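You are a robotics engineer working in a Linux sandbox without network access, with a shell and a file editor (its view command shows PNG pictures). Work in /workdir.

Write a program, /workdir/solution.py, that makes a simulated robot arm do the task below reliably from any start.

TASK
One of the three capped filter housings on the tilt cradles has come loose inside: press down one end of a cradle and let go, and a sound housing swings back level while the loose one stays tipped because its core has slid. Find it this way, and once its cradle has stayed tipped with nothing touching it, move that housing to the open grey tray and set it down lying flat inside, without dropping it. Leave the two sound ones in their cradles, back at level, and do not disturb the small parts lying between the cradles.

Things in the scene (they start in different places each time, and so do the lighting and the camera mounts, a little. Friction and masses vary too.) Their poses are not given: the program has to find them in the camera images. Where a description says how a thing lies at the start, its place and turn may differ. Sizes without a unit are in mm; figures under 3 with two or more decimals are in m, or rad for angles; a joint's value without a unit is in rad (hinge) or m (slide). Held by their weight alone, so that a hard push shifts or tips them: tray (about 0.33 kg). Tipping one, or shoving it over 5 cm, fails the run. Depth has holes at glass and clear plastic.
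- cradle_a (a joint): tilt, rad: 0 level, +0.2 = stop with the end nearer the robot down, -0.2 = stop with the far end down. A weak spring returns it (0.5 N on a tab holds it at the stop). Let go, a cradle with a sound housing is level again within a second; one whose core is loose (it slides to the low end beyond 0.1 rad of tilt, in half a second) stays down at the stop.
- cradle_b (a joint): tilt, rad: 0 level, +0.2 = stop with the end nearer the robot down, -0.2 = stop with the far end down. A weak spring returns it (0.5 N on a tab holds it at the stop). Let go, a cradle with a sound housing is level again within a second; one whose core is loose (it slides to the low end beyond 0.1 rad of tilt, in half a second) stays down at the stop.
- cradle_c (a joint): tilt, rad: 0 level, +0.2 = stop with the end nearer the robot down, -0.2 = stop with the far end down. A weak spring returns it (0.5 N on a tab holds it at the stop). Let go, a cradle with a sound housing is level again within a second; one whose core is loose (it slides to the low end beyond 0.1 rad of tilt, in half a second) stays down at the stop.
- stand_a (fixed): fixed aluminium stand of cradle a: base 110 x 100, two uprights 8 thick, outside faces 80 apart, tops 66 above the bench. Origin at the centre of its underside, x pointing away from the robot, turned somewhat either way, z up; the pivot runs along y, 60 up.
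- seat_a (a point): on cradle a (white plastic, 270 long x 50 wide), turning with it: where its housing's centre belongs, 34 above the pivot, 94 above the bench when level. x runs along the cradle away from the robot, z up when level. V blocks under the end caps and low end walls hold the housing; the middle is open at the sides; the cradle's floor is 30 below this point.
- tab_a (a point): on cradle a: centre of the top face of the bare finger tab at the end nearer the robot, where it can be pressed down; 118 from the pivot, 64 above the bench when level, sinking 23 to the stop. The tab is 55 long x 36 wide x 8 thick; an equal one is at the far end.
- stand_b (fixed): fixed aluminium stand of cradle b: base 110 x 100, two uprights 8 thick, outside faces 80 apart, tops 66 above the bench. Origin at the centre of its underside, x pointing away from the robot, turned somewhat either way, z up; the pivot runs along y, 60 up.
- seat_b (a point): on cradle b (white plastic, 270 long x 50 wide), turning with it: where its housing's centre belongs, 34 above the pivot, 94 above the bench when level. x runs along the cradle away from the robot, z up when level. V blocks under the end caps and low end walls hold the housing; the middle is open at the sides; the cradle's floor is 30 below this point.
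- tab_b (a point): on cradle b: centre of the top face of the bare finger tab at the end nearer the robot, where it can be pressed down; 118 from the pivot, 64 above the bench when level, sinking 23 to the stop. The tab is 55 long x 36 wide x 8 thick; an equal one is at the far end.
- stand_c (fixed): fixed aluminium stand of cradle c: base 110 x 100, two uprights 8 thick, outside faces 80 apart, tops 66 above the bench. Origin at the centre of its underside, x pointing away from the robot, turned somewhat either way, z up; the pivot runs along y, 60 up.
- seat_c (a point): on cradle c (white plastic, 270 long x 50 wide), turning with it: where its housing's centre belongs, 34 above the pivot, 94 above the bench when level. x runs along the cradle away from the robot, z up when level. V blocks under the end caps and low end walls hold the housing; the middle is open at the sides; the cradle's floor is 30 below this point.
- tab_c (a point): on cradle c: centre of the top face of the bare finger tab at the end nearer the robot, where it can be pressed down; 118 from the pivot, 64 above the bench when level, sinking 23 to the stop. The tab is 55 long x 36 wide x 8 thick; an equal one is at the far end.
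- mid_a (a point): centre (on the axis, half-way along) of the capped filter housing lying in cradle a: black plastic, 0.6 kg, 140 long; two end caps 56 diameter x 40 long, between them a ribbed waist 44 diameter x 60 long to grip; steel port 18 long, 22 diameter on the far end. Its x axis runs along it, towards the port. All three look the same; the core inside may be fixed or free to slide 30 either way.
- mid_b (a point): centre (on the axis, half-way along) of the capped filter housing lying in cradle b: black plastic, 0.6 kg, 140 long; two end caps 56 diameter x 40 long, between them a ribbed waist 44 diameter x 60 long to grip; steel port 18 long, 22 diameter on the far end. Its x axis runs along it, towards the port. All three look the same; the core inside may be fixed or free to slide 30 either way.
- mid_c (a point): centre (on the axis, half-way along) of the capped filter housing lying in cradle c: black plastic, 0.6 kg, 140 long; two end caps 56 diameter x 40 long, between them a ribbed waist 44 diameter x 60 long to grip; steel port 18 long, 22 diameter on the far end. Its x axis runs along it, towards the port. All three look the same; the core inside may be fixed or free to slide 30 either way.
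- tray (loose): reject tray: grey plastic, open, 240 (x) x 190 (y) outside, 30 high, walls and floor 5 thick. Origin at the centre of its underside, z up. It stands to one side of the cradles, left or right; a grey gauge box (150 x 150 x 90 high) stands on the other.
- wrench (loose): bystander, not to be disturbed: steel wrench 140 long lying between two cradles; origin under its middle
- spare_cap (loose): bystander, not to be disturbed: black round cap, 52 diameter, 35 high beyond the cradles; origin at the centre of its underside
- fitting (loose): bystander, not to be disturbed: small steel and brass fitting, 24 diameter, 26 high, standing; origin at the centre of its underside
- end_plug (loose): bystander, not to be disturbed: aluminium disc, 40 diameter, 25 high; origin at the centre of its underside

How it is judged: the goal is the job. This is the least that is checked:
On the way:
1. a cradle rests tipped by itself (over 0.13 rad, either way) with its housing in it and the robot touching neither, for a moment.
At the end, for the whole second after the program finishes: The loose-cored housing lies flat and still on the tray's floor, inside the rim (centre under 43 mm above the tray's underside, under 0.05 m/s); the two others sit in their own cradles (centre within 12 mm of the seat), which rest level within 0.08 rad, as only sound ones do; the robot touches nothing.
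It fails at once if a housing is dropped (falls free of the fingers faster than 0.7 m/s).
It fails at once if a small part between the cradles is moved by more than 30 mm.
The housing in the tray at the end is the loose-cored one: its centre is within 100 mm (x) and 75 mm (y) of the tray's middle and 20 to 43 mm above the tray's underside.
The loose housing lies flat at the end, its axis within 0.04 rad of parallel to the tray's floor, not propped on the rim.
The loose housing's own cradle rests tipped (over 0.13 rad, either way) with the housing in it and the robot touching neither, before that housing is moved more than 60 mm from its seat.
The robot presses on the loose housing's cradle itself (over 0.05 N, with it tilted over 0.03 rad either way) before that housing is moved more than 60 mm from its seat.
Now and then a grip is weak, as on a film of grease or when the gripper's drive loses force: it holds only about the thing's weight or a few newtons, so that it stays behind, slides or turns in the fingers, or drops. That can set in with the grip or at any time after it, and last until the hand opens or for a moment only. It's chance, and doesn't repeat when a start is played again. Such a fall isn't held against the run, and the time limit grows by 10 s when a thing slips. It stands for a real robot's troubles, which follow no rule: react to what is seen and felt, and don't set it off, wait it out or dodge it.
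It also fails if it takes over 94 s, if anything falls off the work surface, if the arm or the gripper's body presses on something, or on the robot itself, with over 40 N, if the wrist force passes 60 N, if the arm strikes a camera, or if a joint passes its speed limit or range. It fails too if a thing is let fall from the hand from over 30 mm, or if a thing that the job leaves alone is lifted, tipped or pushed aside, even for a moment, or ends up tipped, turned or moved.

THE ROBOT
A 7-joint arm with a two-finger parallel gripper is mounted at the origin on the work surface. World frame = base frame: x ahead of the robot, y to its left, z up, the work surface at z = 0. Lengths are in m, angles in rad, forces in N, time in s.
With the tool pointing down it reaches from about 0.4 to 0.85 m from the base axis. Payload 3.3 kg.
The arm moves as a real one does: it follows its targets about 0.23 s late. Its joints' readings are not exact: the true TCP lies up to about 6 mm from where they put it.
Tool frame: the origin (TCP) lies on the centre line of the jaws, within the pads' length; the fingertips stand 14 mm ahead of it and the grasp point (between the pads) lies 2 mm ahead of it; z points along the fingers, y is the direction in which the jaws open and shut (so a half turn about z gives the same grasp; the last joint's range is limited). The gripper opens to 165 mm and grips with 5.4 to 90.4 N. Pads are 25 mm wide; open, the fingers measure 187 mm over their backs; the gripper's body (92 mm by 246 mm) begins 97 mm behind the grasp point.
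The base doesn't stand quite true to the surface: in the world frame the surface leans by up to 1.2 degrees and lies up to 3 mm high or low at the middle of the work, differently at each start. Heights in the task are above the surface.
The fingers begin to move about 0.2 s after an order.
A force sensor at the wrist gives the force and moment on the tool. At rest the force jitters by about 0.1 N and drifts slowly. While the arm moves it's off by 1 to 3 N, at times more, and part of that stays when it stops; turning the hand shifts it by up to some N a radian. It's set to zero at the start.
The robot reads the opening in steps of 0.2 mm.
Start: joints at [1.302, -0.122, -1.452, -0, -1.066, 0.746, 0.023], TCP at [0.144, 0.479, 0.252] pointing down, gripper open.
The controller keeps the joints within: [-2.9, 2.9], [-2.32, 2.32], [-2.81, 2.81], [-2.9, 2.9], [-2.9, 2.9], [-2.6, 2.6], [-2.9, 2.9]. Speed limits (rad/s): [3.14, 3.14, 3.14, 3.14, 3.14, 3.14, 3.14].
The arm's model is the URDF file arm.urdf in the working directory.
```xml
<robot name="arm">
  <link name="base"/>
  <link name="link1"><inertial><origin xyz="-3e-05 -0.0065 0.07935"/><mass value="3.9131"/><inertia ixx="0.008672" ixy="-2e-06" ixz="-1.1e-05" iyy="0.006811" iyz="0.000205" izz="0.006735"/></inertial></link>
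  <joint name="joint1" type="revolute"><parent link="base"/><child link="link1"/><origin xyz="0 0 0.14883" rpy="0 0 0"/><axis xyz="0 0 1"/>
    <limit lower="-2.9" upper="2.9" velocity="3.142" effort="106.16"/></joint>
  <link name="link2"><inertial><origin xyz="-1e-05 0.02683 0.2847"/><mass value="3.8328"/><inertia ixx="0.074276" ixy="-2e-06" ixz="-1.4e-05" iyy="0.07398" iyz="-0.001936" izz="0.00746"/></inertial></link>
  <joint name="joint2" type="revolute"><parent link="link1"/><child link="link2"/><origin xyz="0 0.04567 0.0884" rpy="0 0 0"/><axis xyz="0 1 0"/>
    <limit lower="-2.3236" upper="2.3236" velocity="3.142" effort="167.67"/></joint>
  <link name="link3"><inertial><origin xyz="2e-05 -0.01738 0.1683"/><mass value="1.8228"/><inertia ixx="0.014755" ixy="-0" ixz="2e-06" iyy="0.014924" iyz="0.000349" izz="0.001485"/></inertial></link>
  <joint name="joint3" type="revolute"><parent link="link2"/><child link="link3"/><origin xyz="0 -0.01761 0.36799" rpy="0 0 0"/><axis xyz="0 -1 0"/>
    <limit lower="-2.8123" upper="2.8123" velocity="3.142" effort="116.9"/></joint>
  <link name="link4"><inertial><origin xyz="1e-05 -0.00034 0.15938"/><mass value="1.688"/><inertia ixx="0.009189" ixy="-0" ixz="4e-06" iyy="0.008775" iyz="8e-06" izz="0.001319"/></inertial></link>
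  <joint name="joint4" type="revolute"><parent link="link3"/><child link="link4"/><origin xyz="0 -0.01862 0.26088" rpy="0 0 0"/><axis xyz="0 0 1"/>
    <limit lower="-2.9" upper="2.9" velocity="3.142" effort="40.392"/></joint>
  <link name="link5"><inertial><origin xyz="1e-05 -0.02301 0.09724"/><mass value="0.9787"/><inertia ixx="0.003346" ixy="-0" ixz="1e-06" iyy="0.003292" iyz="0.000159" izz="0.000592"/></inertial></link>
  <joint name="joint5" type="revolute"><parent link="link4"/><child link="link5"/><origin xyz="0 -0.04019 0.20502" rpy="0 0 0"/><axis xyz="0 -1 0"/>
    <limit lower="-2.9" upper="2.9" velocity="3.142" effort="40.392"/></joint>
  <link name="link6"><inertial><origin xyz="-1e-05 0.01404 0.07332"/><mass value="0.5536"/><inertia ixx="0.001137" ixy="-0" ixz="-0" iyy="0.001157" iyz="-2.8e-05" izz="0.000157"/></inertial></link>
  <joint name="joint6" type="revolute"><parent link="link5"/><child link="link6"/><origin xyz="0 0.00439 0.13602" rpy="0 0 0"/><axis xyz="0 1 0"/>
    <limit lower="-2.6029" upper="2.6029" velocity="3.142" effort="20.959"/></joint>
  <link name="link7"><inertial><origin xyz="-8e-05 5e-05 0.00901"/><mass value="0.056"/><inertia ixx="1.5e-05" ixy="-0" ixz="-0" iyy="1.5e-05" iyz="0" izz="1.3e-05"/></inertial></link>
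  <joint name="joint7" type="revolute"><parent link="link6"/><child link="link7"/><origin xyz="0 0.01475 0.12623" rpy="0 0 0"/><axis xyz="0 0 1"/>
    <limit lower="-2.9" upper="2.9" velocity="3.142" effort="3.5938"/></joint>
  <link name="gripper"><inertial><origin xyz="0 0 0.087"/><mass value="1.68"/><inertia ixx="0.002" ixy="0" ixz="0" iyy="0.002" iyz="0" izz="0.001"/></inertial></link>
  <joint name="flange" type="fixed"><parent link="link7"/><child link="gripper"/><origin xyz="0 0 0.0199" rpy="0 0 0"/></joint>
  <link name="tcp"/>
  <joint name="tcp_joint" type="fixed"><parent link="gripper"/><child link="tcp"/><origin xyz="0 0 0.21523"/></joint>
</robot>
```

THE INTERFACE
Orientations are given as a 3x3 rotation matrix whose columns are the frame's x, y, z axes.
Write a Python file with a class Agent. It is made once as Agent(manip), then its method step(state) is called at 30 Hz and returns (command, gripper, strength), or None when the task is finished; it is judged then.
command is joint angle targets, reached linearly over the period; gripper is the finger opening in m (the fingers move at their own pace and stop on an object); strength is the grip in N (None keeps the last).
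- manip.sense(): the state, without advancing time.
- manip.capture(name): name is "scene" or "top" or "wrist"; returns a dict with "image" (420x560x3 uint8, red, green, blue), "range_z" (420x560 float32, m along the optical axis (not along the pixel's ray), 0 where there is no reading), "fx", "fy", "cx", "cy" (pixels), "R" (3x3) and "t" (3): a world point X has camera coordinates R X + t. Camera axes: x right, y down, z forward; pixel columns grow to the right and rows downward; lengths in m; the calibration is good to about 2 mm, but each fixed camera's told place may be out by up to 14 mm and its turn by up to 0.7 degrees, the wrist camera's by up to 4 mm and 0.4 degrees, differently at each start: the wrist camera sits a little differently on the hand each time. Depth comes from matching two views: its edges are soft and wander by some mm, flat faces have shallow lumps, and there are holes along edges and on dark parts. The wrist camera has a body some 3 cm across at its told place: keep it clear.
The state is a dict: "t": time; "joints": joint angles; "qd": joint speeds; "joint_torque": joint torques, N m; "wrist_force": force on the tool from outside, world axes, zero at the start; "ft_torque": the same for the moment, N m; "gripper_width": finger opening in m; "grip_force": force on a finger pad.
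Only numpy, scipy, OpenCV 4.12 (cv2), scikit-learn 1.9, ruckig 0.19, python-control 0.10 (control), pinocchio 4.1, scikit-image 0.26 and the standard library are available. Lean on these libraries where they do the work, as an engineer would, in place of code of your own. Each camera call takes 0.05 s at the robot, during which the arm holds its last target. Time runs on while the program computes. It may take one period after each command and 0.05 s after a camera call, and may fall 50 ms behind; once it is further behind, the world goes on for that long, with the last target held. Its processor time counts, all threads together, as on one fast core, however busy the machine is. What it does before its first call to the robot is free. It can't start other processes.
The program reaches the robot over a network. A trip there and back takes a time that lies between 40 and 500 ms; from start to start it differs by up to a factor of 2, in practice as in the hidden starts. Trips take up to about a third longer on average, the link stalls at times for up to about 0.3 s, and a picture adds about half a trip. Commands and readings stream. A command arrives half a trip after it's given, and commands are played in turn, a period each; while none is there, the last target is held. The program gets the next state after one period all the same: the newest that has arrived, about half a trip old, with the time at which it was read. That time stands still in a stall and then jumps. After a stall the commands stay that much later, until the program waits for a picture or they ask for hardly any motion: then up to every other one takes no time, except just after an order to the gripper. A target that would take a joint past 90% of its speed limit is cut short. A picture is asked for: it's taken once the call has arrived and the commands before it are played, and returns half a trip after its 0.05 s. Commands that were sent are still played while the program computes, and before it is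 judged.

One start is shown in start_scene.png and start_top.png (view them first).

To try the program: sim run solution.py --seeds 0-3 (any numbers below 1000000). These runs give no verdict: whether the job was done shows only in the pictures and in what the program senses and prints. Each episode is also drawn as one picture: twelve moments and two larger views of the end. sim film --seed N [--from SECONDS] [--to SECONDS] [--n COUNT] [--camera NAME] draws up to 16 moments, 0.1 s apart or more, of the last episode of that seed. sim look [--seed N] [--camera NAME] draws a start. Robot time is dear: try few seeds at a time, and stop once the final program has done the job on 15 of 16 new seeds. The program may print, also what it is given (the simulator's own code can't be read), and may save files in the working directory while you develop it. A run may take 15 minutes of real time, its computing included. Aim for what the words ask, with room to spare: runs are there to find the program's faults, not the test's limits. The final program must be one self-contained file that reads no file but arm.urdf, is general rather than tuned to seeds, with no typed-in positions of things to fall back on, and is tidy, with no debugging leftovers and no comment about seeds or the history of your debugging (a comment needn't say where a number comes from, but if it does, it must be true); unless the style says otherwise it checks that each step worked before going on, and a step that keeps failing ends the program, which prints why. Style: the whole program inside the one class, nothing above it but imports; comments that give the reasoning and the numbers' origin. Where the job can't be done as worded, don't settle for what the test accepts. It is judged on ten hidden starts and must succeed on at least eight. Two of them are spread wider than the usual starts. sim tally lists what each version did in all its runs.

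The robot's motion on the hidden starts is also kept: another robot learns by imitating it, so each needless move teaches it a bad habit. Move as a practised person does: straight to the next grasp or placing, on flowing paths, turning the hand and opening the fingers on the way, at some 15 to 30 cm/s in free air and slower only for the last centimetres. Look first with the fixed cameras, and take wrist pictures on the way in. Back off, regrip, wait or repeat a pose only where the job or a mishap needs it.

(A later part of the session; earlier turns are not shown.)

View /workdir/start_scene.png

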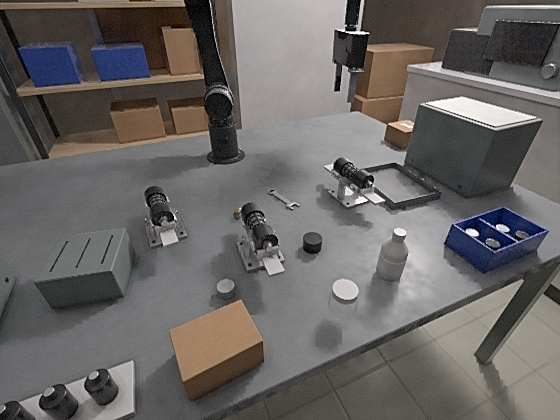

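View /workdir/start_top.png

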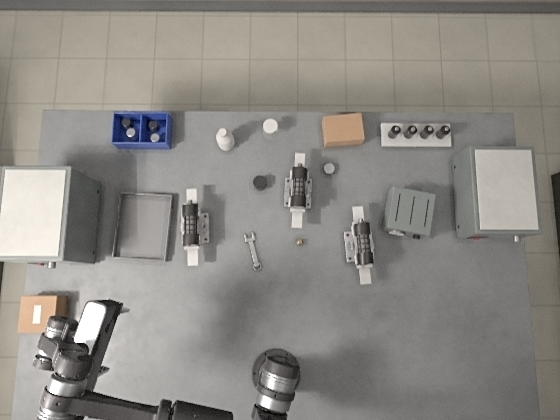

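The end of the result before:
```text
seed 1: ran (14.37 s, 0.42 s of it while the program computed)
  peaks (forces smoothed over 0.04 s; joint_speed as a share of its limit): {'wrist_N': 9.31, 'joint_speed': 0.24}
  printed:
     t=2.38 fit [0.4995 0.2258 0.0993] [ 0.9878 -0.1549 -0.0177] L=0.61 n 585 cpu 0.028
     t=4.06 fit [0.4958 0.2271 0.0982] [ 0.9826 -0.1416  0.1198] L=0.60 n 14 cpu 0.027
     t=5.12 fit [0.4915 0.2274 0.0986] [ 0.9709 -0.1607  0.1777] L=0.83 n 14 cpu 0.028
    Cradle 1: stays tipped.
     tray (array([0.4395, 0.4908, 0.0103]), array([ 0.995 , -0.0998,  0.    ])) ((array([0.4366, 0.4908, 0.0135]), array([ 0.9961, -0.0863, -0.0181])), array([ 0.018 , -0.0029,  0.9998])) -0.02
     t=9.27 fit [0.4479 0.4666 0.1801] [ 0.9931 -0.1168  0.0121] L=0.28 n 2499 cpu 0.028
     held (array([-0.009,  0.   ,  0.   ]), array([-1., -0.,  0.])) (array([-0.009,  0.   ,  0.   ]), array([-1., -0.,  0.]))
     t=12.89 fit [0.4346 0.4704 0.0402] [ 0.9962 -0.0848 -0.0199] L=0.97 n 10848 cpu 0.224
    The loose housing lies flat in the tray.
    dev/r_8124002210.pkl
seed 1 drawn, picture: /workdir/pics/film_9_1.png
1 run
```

View /workdir/pics/film_9_1.png

```bash
cd /workdir; cat > dev/pl.py <<'E'
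import sys,glob,pickle,os;sys.path.insert(0,'.')
import numpy as np,cv2,pinocchio as pin
m=pin.buildModelFromUrdf('arm.urdf');D=m.createData();fid=m.getFrameId('tcp')
def fk(q): pin.framesForwardKinematics(m,D,np.array(q));return D.oMf[fid].translation.copy()
f=sys.argv[1]
log,shots,*_=pickle.load(open(f,'rb'))
t=np.array([l[0]['t'] for l in log]);P=np.array([fk(l[0]['joints']) for l in log]);C=np.array([fk(l[1]) for l in log])
F=np.array([l[0]['wrist_force'] for l in log]);M=np.array([l[0]['ft_torque'] for l in log])
V=np.array([np.linalg.norm(fk(l[0]['joints']+l[0]['qd']*1e-3)-p)*1e3 for l,p in zip(log,P)])
W=np.array([[l[0]['gripper_width'],l[2],l[0]['grip_force']/500] for l in log])
Q=np.array([l[0]['joints'] for l in log])
im=np.full((1000,1500,3),255,'u1');cols=[(0,0,255),(0,160,0),(255,0,0),(0,0,0),(200,0,200),(0,160,200),(160,160,0)]
for k,(name,Y) in enumerate([('z',np.c_[P[:,2],C[:,2]]),('v',V[:,None]),('F',F),('M',M),('w',W)]):
    lo,hi=Y.min(),Y.max();cv2.putText(im,'%s %.3f..%.3f'%(name,lo,hi),(5,k*200+15),0,.5,(0,0,0));im[k*200]=0
    for y,c in zip(Y.T,cols): cv2.polylines(im,[np.c_[t/t[-1]*1499,k*200+195-(y-lo)/(hi-lo)*180].astype('i4')],False,c)
for s in range(int(t[-1])+1): x=int(s/t[-1]*1499);im[::6,x]=150;cv2.putText(im,str(s),(x,995),0,.4,(0,0,0))
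cv2.imwrite('dev/a.png',im)
ims=[c['image'][...,::-1].copy() for n,tt,c in shots[2:]][-12:]
while len(ims)%4: ims.append(ims[0]*0)
cv2.imwrite('dev/b.png',cv2.resize(np.vstack([np.hstack(ims[i:i+4]) for i in range(0,len(ims),4)]),None,fx=.75,fy=.75))
if len(sys.argv)>2:
    np.set_printoptions(precision=4,suppress=True,linewidth=170)
    for i in np.nonzero((t>float(sys.argv[2]))&(t<float(sys.argv[3])))[0]: print(t[i],P[i],C[i,2].round(4),F[i].round(1),M[i].round(2),W[i]*[1,1,500])
E
python dev/pl.py dev/r_8124002210.pkl 10 11.6
```

View /workdir/dev/a.png

View /workdir/dev/b.png

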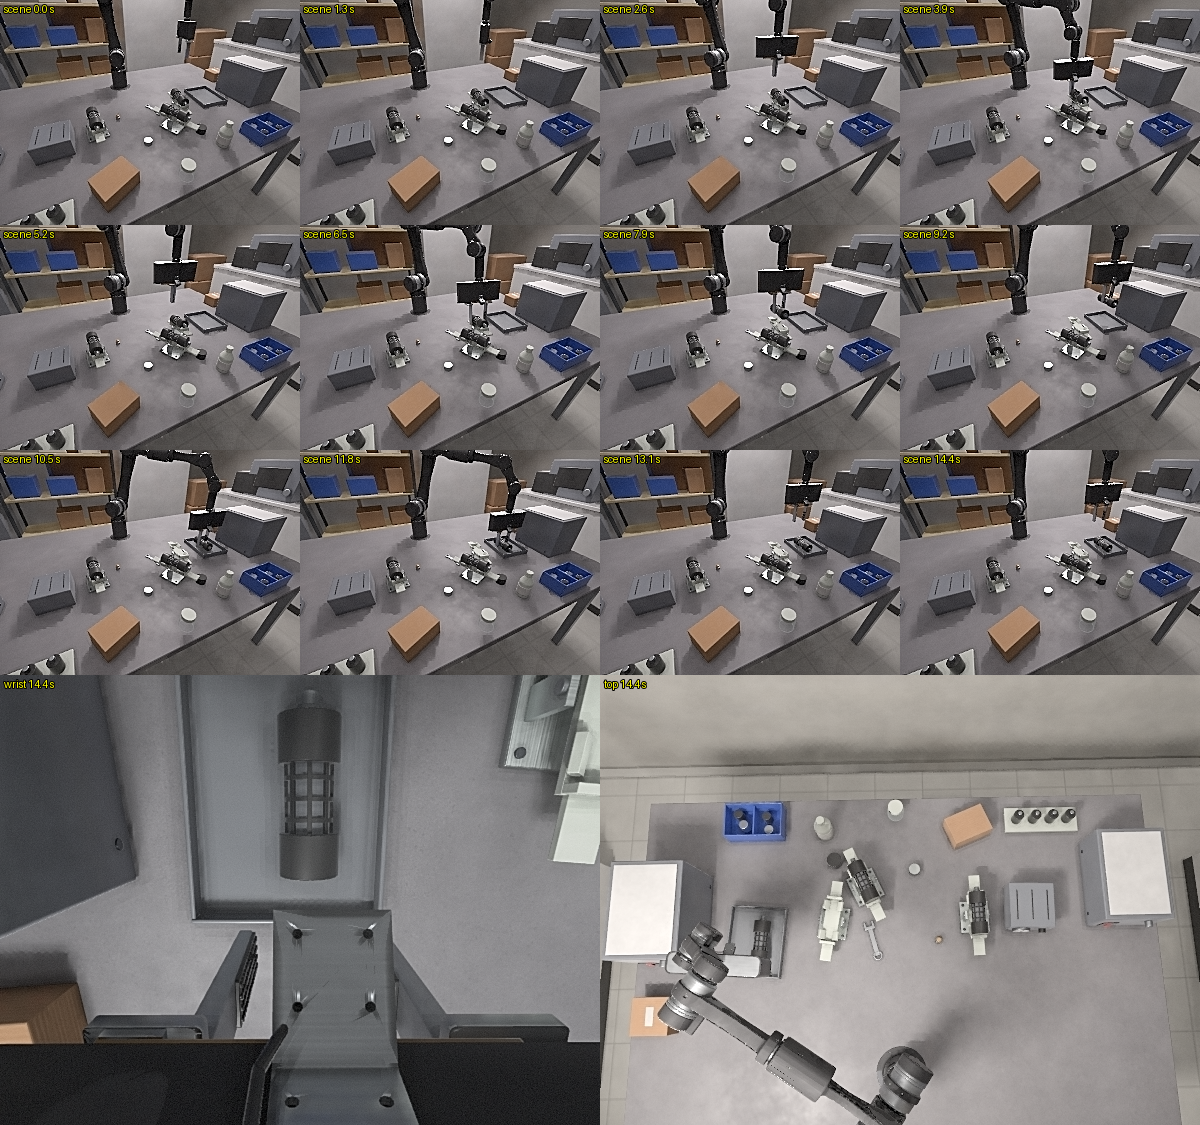

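```text
10.0333 [0.4285 0.4712 0.1   ] 0.0534 [-0.3 -0.2 -6.5] [-0.01 -0.04  0.  ] [ 0.0432  0.     59.9996]
10.0667 [0.4281 0.4712 0.0936] 0.0515 [ 0.1  0.1 -6.7] [-0.   -0.04  0.  ] [ 0.0432  0.     59.9998]
10.1 [0.4278 0.4712 0.0875] 0.0496 [ 0.3  0.1 -6.8] [ 0.   -0.05 -0.01] [ 0.0432  0.     59.9996]
10.1333 [0.4276 0.4713 0.082 ] 0.048 [ 0.  -0.1 -6.5] [-0.01 -0.04  0.  ] [ 0.0432  0.     59.9998]
10.1667 [0.4275 0.4715 0.0769] 0.0465 [-0.5  0.7 -6.1] [ 0.04 -0.09 -0.01] [ 0.0432  0.     59.9997]
10.2 [0.4273 0.4715 0.0723] 0.0453 [-0.3  0.5 -6.1] [ 0.02 -0.08 -0.  ] [ 0.0432  0.     59.9995]
10.2333 [0.4272 0.4715 0.0683] 0.0443 [-0.5 -0.  -5.8] [ 0.01 -0.06 -0.  ] [ 0.0432  0.     59.9997]
10.2667 [0.427  0.4715 0.0647] 0.0436 [-0.  -0.4 -6. ] [ 0.   -0.06  0.  ] [ 0.0432  0.     59.9997]
10.3 [0.4269 0.4715 0.0615] 0.0429 [ 0.4 -0.4 -6.6] [-0.   -0.06 -0.01] [ 0.0432  0.     59.9997]
10.3333 [0.4269 0.4716 0.0587] 0.0424 [-0.1 -0.2 -6.6] [ 0.   -0.07 -0.01] [ 0.0432  0.     59.9998]
10.3667 [0.4269 0.4716 0.0562] 0.0419 [-0.3 -0.1 -6.1] [ 0.01 -0.07  0.  ] [ 0.0432  0.     59.9998]
10.4 [0.4268 0.4717 0.054 ] 0.0414 [-0.2  0.2 -6.5] [ 0.01 -0.07 -0.  ] [ 0.0432  0.     59.9998]
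10.4333 [0.4268 0.4717 0.052 ] 0.0409 [-0.5  0.3 -5.7] [-0.   -0.07 -0.  ] [ 0.0432  0.     59.9996]
10.4667 [0.4268 0.4717 0.0503] 0.0405 [-0.3  0.2 -6.2] [ 0.   -0.06 -0.01] [ 0.0432  0.     59.9997]
10.5 [0.4267 0.4717 0.0488] 0.0402 [-0.   0.4 -6.2] [ 0.   -0.06 -0.  ] [ 0.0432  0.     59.9999]
10.5333 [0.4267 0.4717 0.0475] 0.04 [-0.5  0.2 -6.5] [ 0.01 -0.07 -0.01] [ 0.0432  0.     59.9997]
10.5667 [0.4267 0.4717 0.0464] 0.0398 [-0.6  0.4 -6.6] [ 0.01 -0.07 -0.01] [ 0.0432  0.     59.9997]
10.6 [0.4267 0.4717 0.0454] 0.0397 [ 0.1  0.2 -6.3] [ 0.   -0.07 -0.01] [ 0.0432  0.     59.9996]
10.6333 [0.4267 0.4717 0.0445] 0.0397 [-0.3  0.1 -6.5] [ 0.   -0.08 -0.  ] [ 0.0432  0.     59.9996]
10.6667 [0.4267 0.4718 0.0438] 0.0397 [-0.6  0.2 -6. ] [ 0.   -0.07  0.  ] [ 0.0432  0.     59.9997]
10.7 [0.4266 0.4718 0.0431] 0.0397 [-0.5  0.1 -5.9] [ 0.01 -0.07 -0.  ] [ 0.0432  0.     59.9997]
10.7333 [0.4266 0.4717 0.0425] 0.0397 [-0.5  0.  -6.1] [ 0.   -0.06  0.  ] [ 0.0432  0.     59.9998]
10.7667 [0.4266 0.4717 0.042 ] 0.0397 [-0.6  0.1 -6.2] [ 0.   -0.07  0.01] [ 0.0432  0.     59.9998]
10.8 [0.4265 0.4717 0.0415] 0.0397 [-0.6  0.3 -6. ] [-0.   -0.06 -0.  ] [ 0.0432  0.     59.9998]
10.8333 [0.4265 0.4717 0.0412] 0.0397 [-0.5  0.3 -6. ] [ 0.   -0.06 -0.01] [ 0.0432  0.     59.9997]
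10.8667 [0.4265 0.4717 0.0409] 0.0397 [-0.3  0.1 -4.8] [-0.04 -0.06 -0.01] [ 0.0432  0.     59.9999]
10.9 [0.4266 0.4717 0.0409] 0.0397 [ 0.1  0.1 -4. ] [-0.02 -0.    0.  ] [ 0.0432  0.     59.9997]
10.9333 [0.4266 0.4718 0.0408] 0.0397 [-0.3  0.2 -3.9] [ 0.01  0.04 -0.  ] [ 0.0432  0.     59.9994]
10.9667 [0.4266 0.4718 0.0408] 0.0396 [-0.2  0.3 -3.6] [0.   0.03 0.01] [ 0.0432  0.     59.9994]
11.0 [0.4266 0.4718 0.0408] 0.0394 [-0.  -0.1 -3.4] [-0.02  0.01  0.  ] [ 0.0432  0.     59.9997]
11.0333 [0.4266 0.4718 0.0407] 0.0392 [ 0.2  0.1 -3. ] [-0.03 -0.03  0.  ] [ 0.0432  0.     59.9998]
11.0667 [0.4266 0.4718 0.0407] 0.0389 [ 0.1  0.1 -2.7] [-0.04 -0.01  0.  ] [ 0.0432  0.     59.9997]
11.1 [0.4266 0.4718 0.0407] 0.0386 [ 0.3 -0.  -2.3] [-0.06 -0.04  0.  ] [ 0.0432  0.     59.9997]
11.1333 [0.4266 0.4718 0.0407] 0.0407 [ 0.4 -0.1 -1.9] [-0.09 -0.06  0.01] [ 0.0432  0.     59.9999]
11.1667 [0.4266 0.4718 0.0407] 0.0407 [ 0.7 -0.3 -1.4] [-0.09 -0.07  0.03] [ 0.0432  0.066  59.9999]
11.2 [0.4266 0.4718 0.0407] 0.0407 [ 0.6 -0.2 -0.7] [-0.1  -0.08  0.03] [ 0.0432  0.066  60.0002]
11.2333 [0.4266 0.4718 0.0407] 0.0407 [ 0.5 -0.3  0.1] [-0.1  -0.08  0.05] [ 0.0432  0.066  60.0003]
11.2667 [0.4266 0.4718 0.0407] 0.0407 [ 0.5 -0.2  0.3] [-0.09 -0.07  0.05] [ 0.0432  0.066  60.0006]
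11.3 [0.4266 0.4718 0.0407] 0.0407 [ 0.5 -0.2  0.2] [-0.09 -0.08  0.05] [ 0.0432  0.066  60.0004]
11.3333 [0.4266 0.4718 0.0407] 0.0407 [ 0.5 -0.2  0.3] [-0.11 -0.08  0.05] [ 0.0432  0.066  60.0005]
11.3667 [0.4266 0.4718 0.0407] 0.0407 [ 0.6 -0.2  0.3] [-0.1  -0.07  0.05] [ 0.0432  0.066  60.0004]
11.4 [0.4266 0.4718 0.0407] 0.0407 [ 0.6 -0.2  0.4] [-0.1  -0.08  0.04] [ 0.0432  0.066  60.0004]
11.4333 [0.4266 0.4718 0.0407] 0.0407 [ 0.4 -0.2  0.3] [-0.1  -0.08  0.05] [ 0.0432  0.066  60.0004]
11.4667 [0.4266 0.4718 0.0407] 0.0407 [-0.3  0.3 -0. ] [ 0.03  0.02 -0.  ] [0.0453 0.066  0.    ]
11.5 [0.4266 0.4718 0.0406] 0.0407 [-0.4  0.3 -0.1] [ 0.03 -0.    0.  ] [0.0505 0.066  0.    ]
11.5333 [0.4266 0.4718 0.0407] 0.0407 [-0.  -0.   0.1] [ 0.   -0.02  0.  ] [0.0574 0.066  0.    ]
11.5667 [0.4266 0.4718 0.0406] 0.0408 [-0.1  0.1 -0.2] [ 0.   -0.02  0.  ] [0.0617 0.066  0.    ]
```

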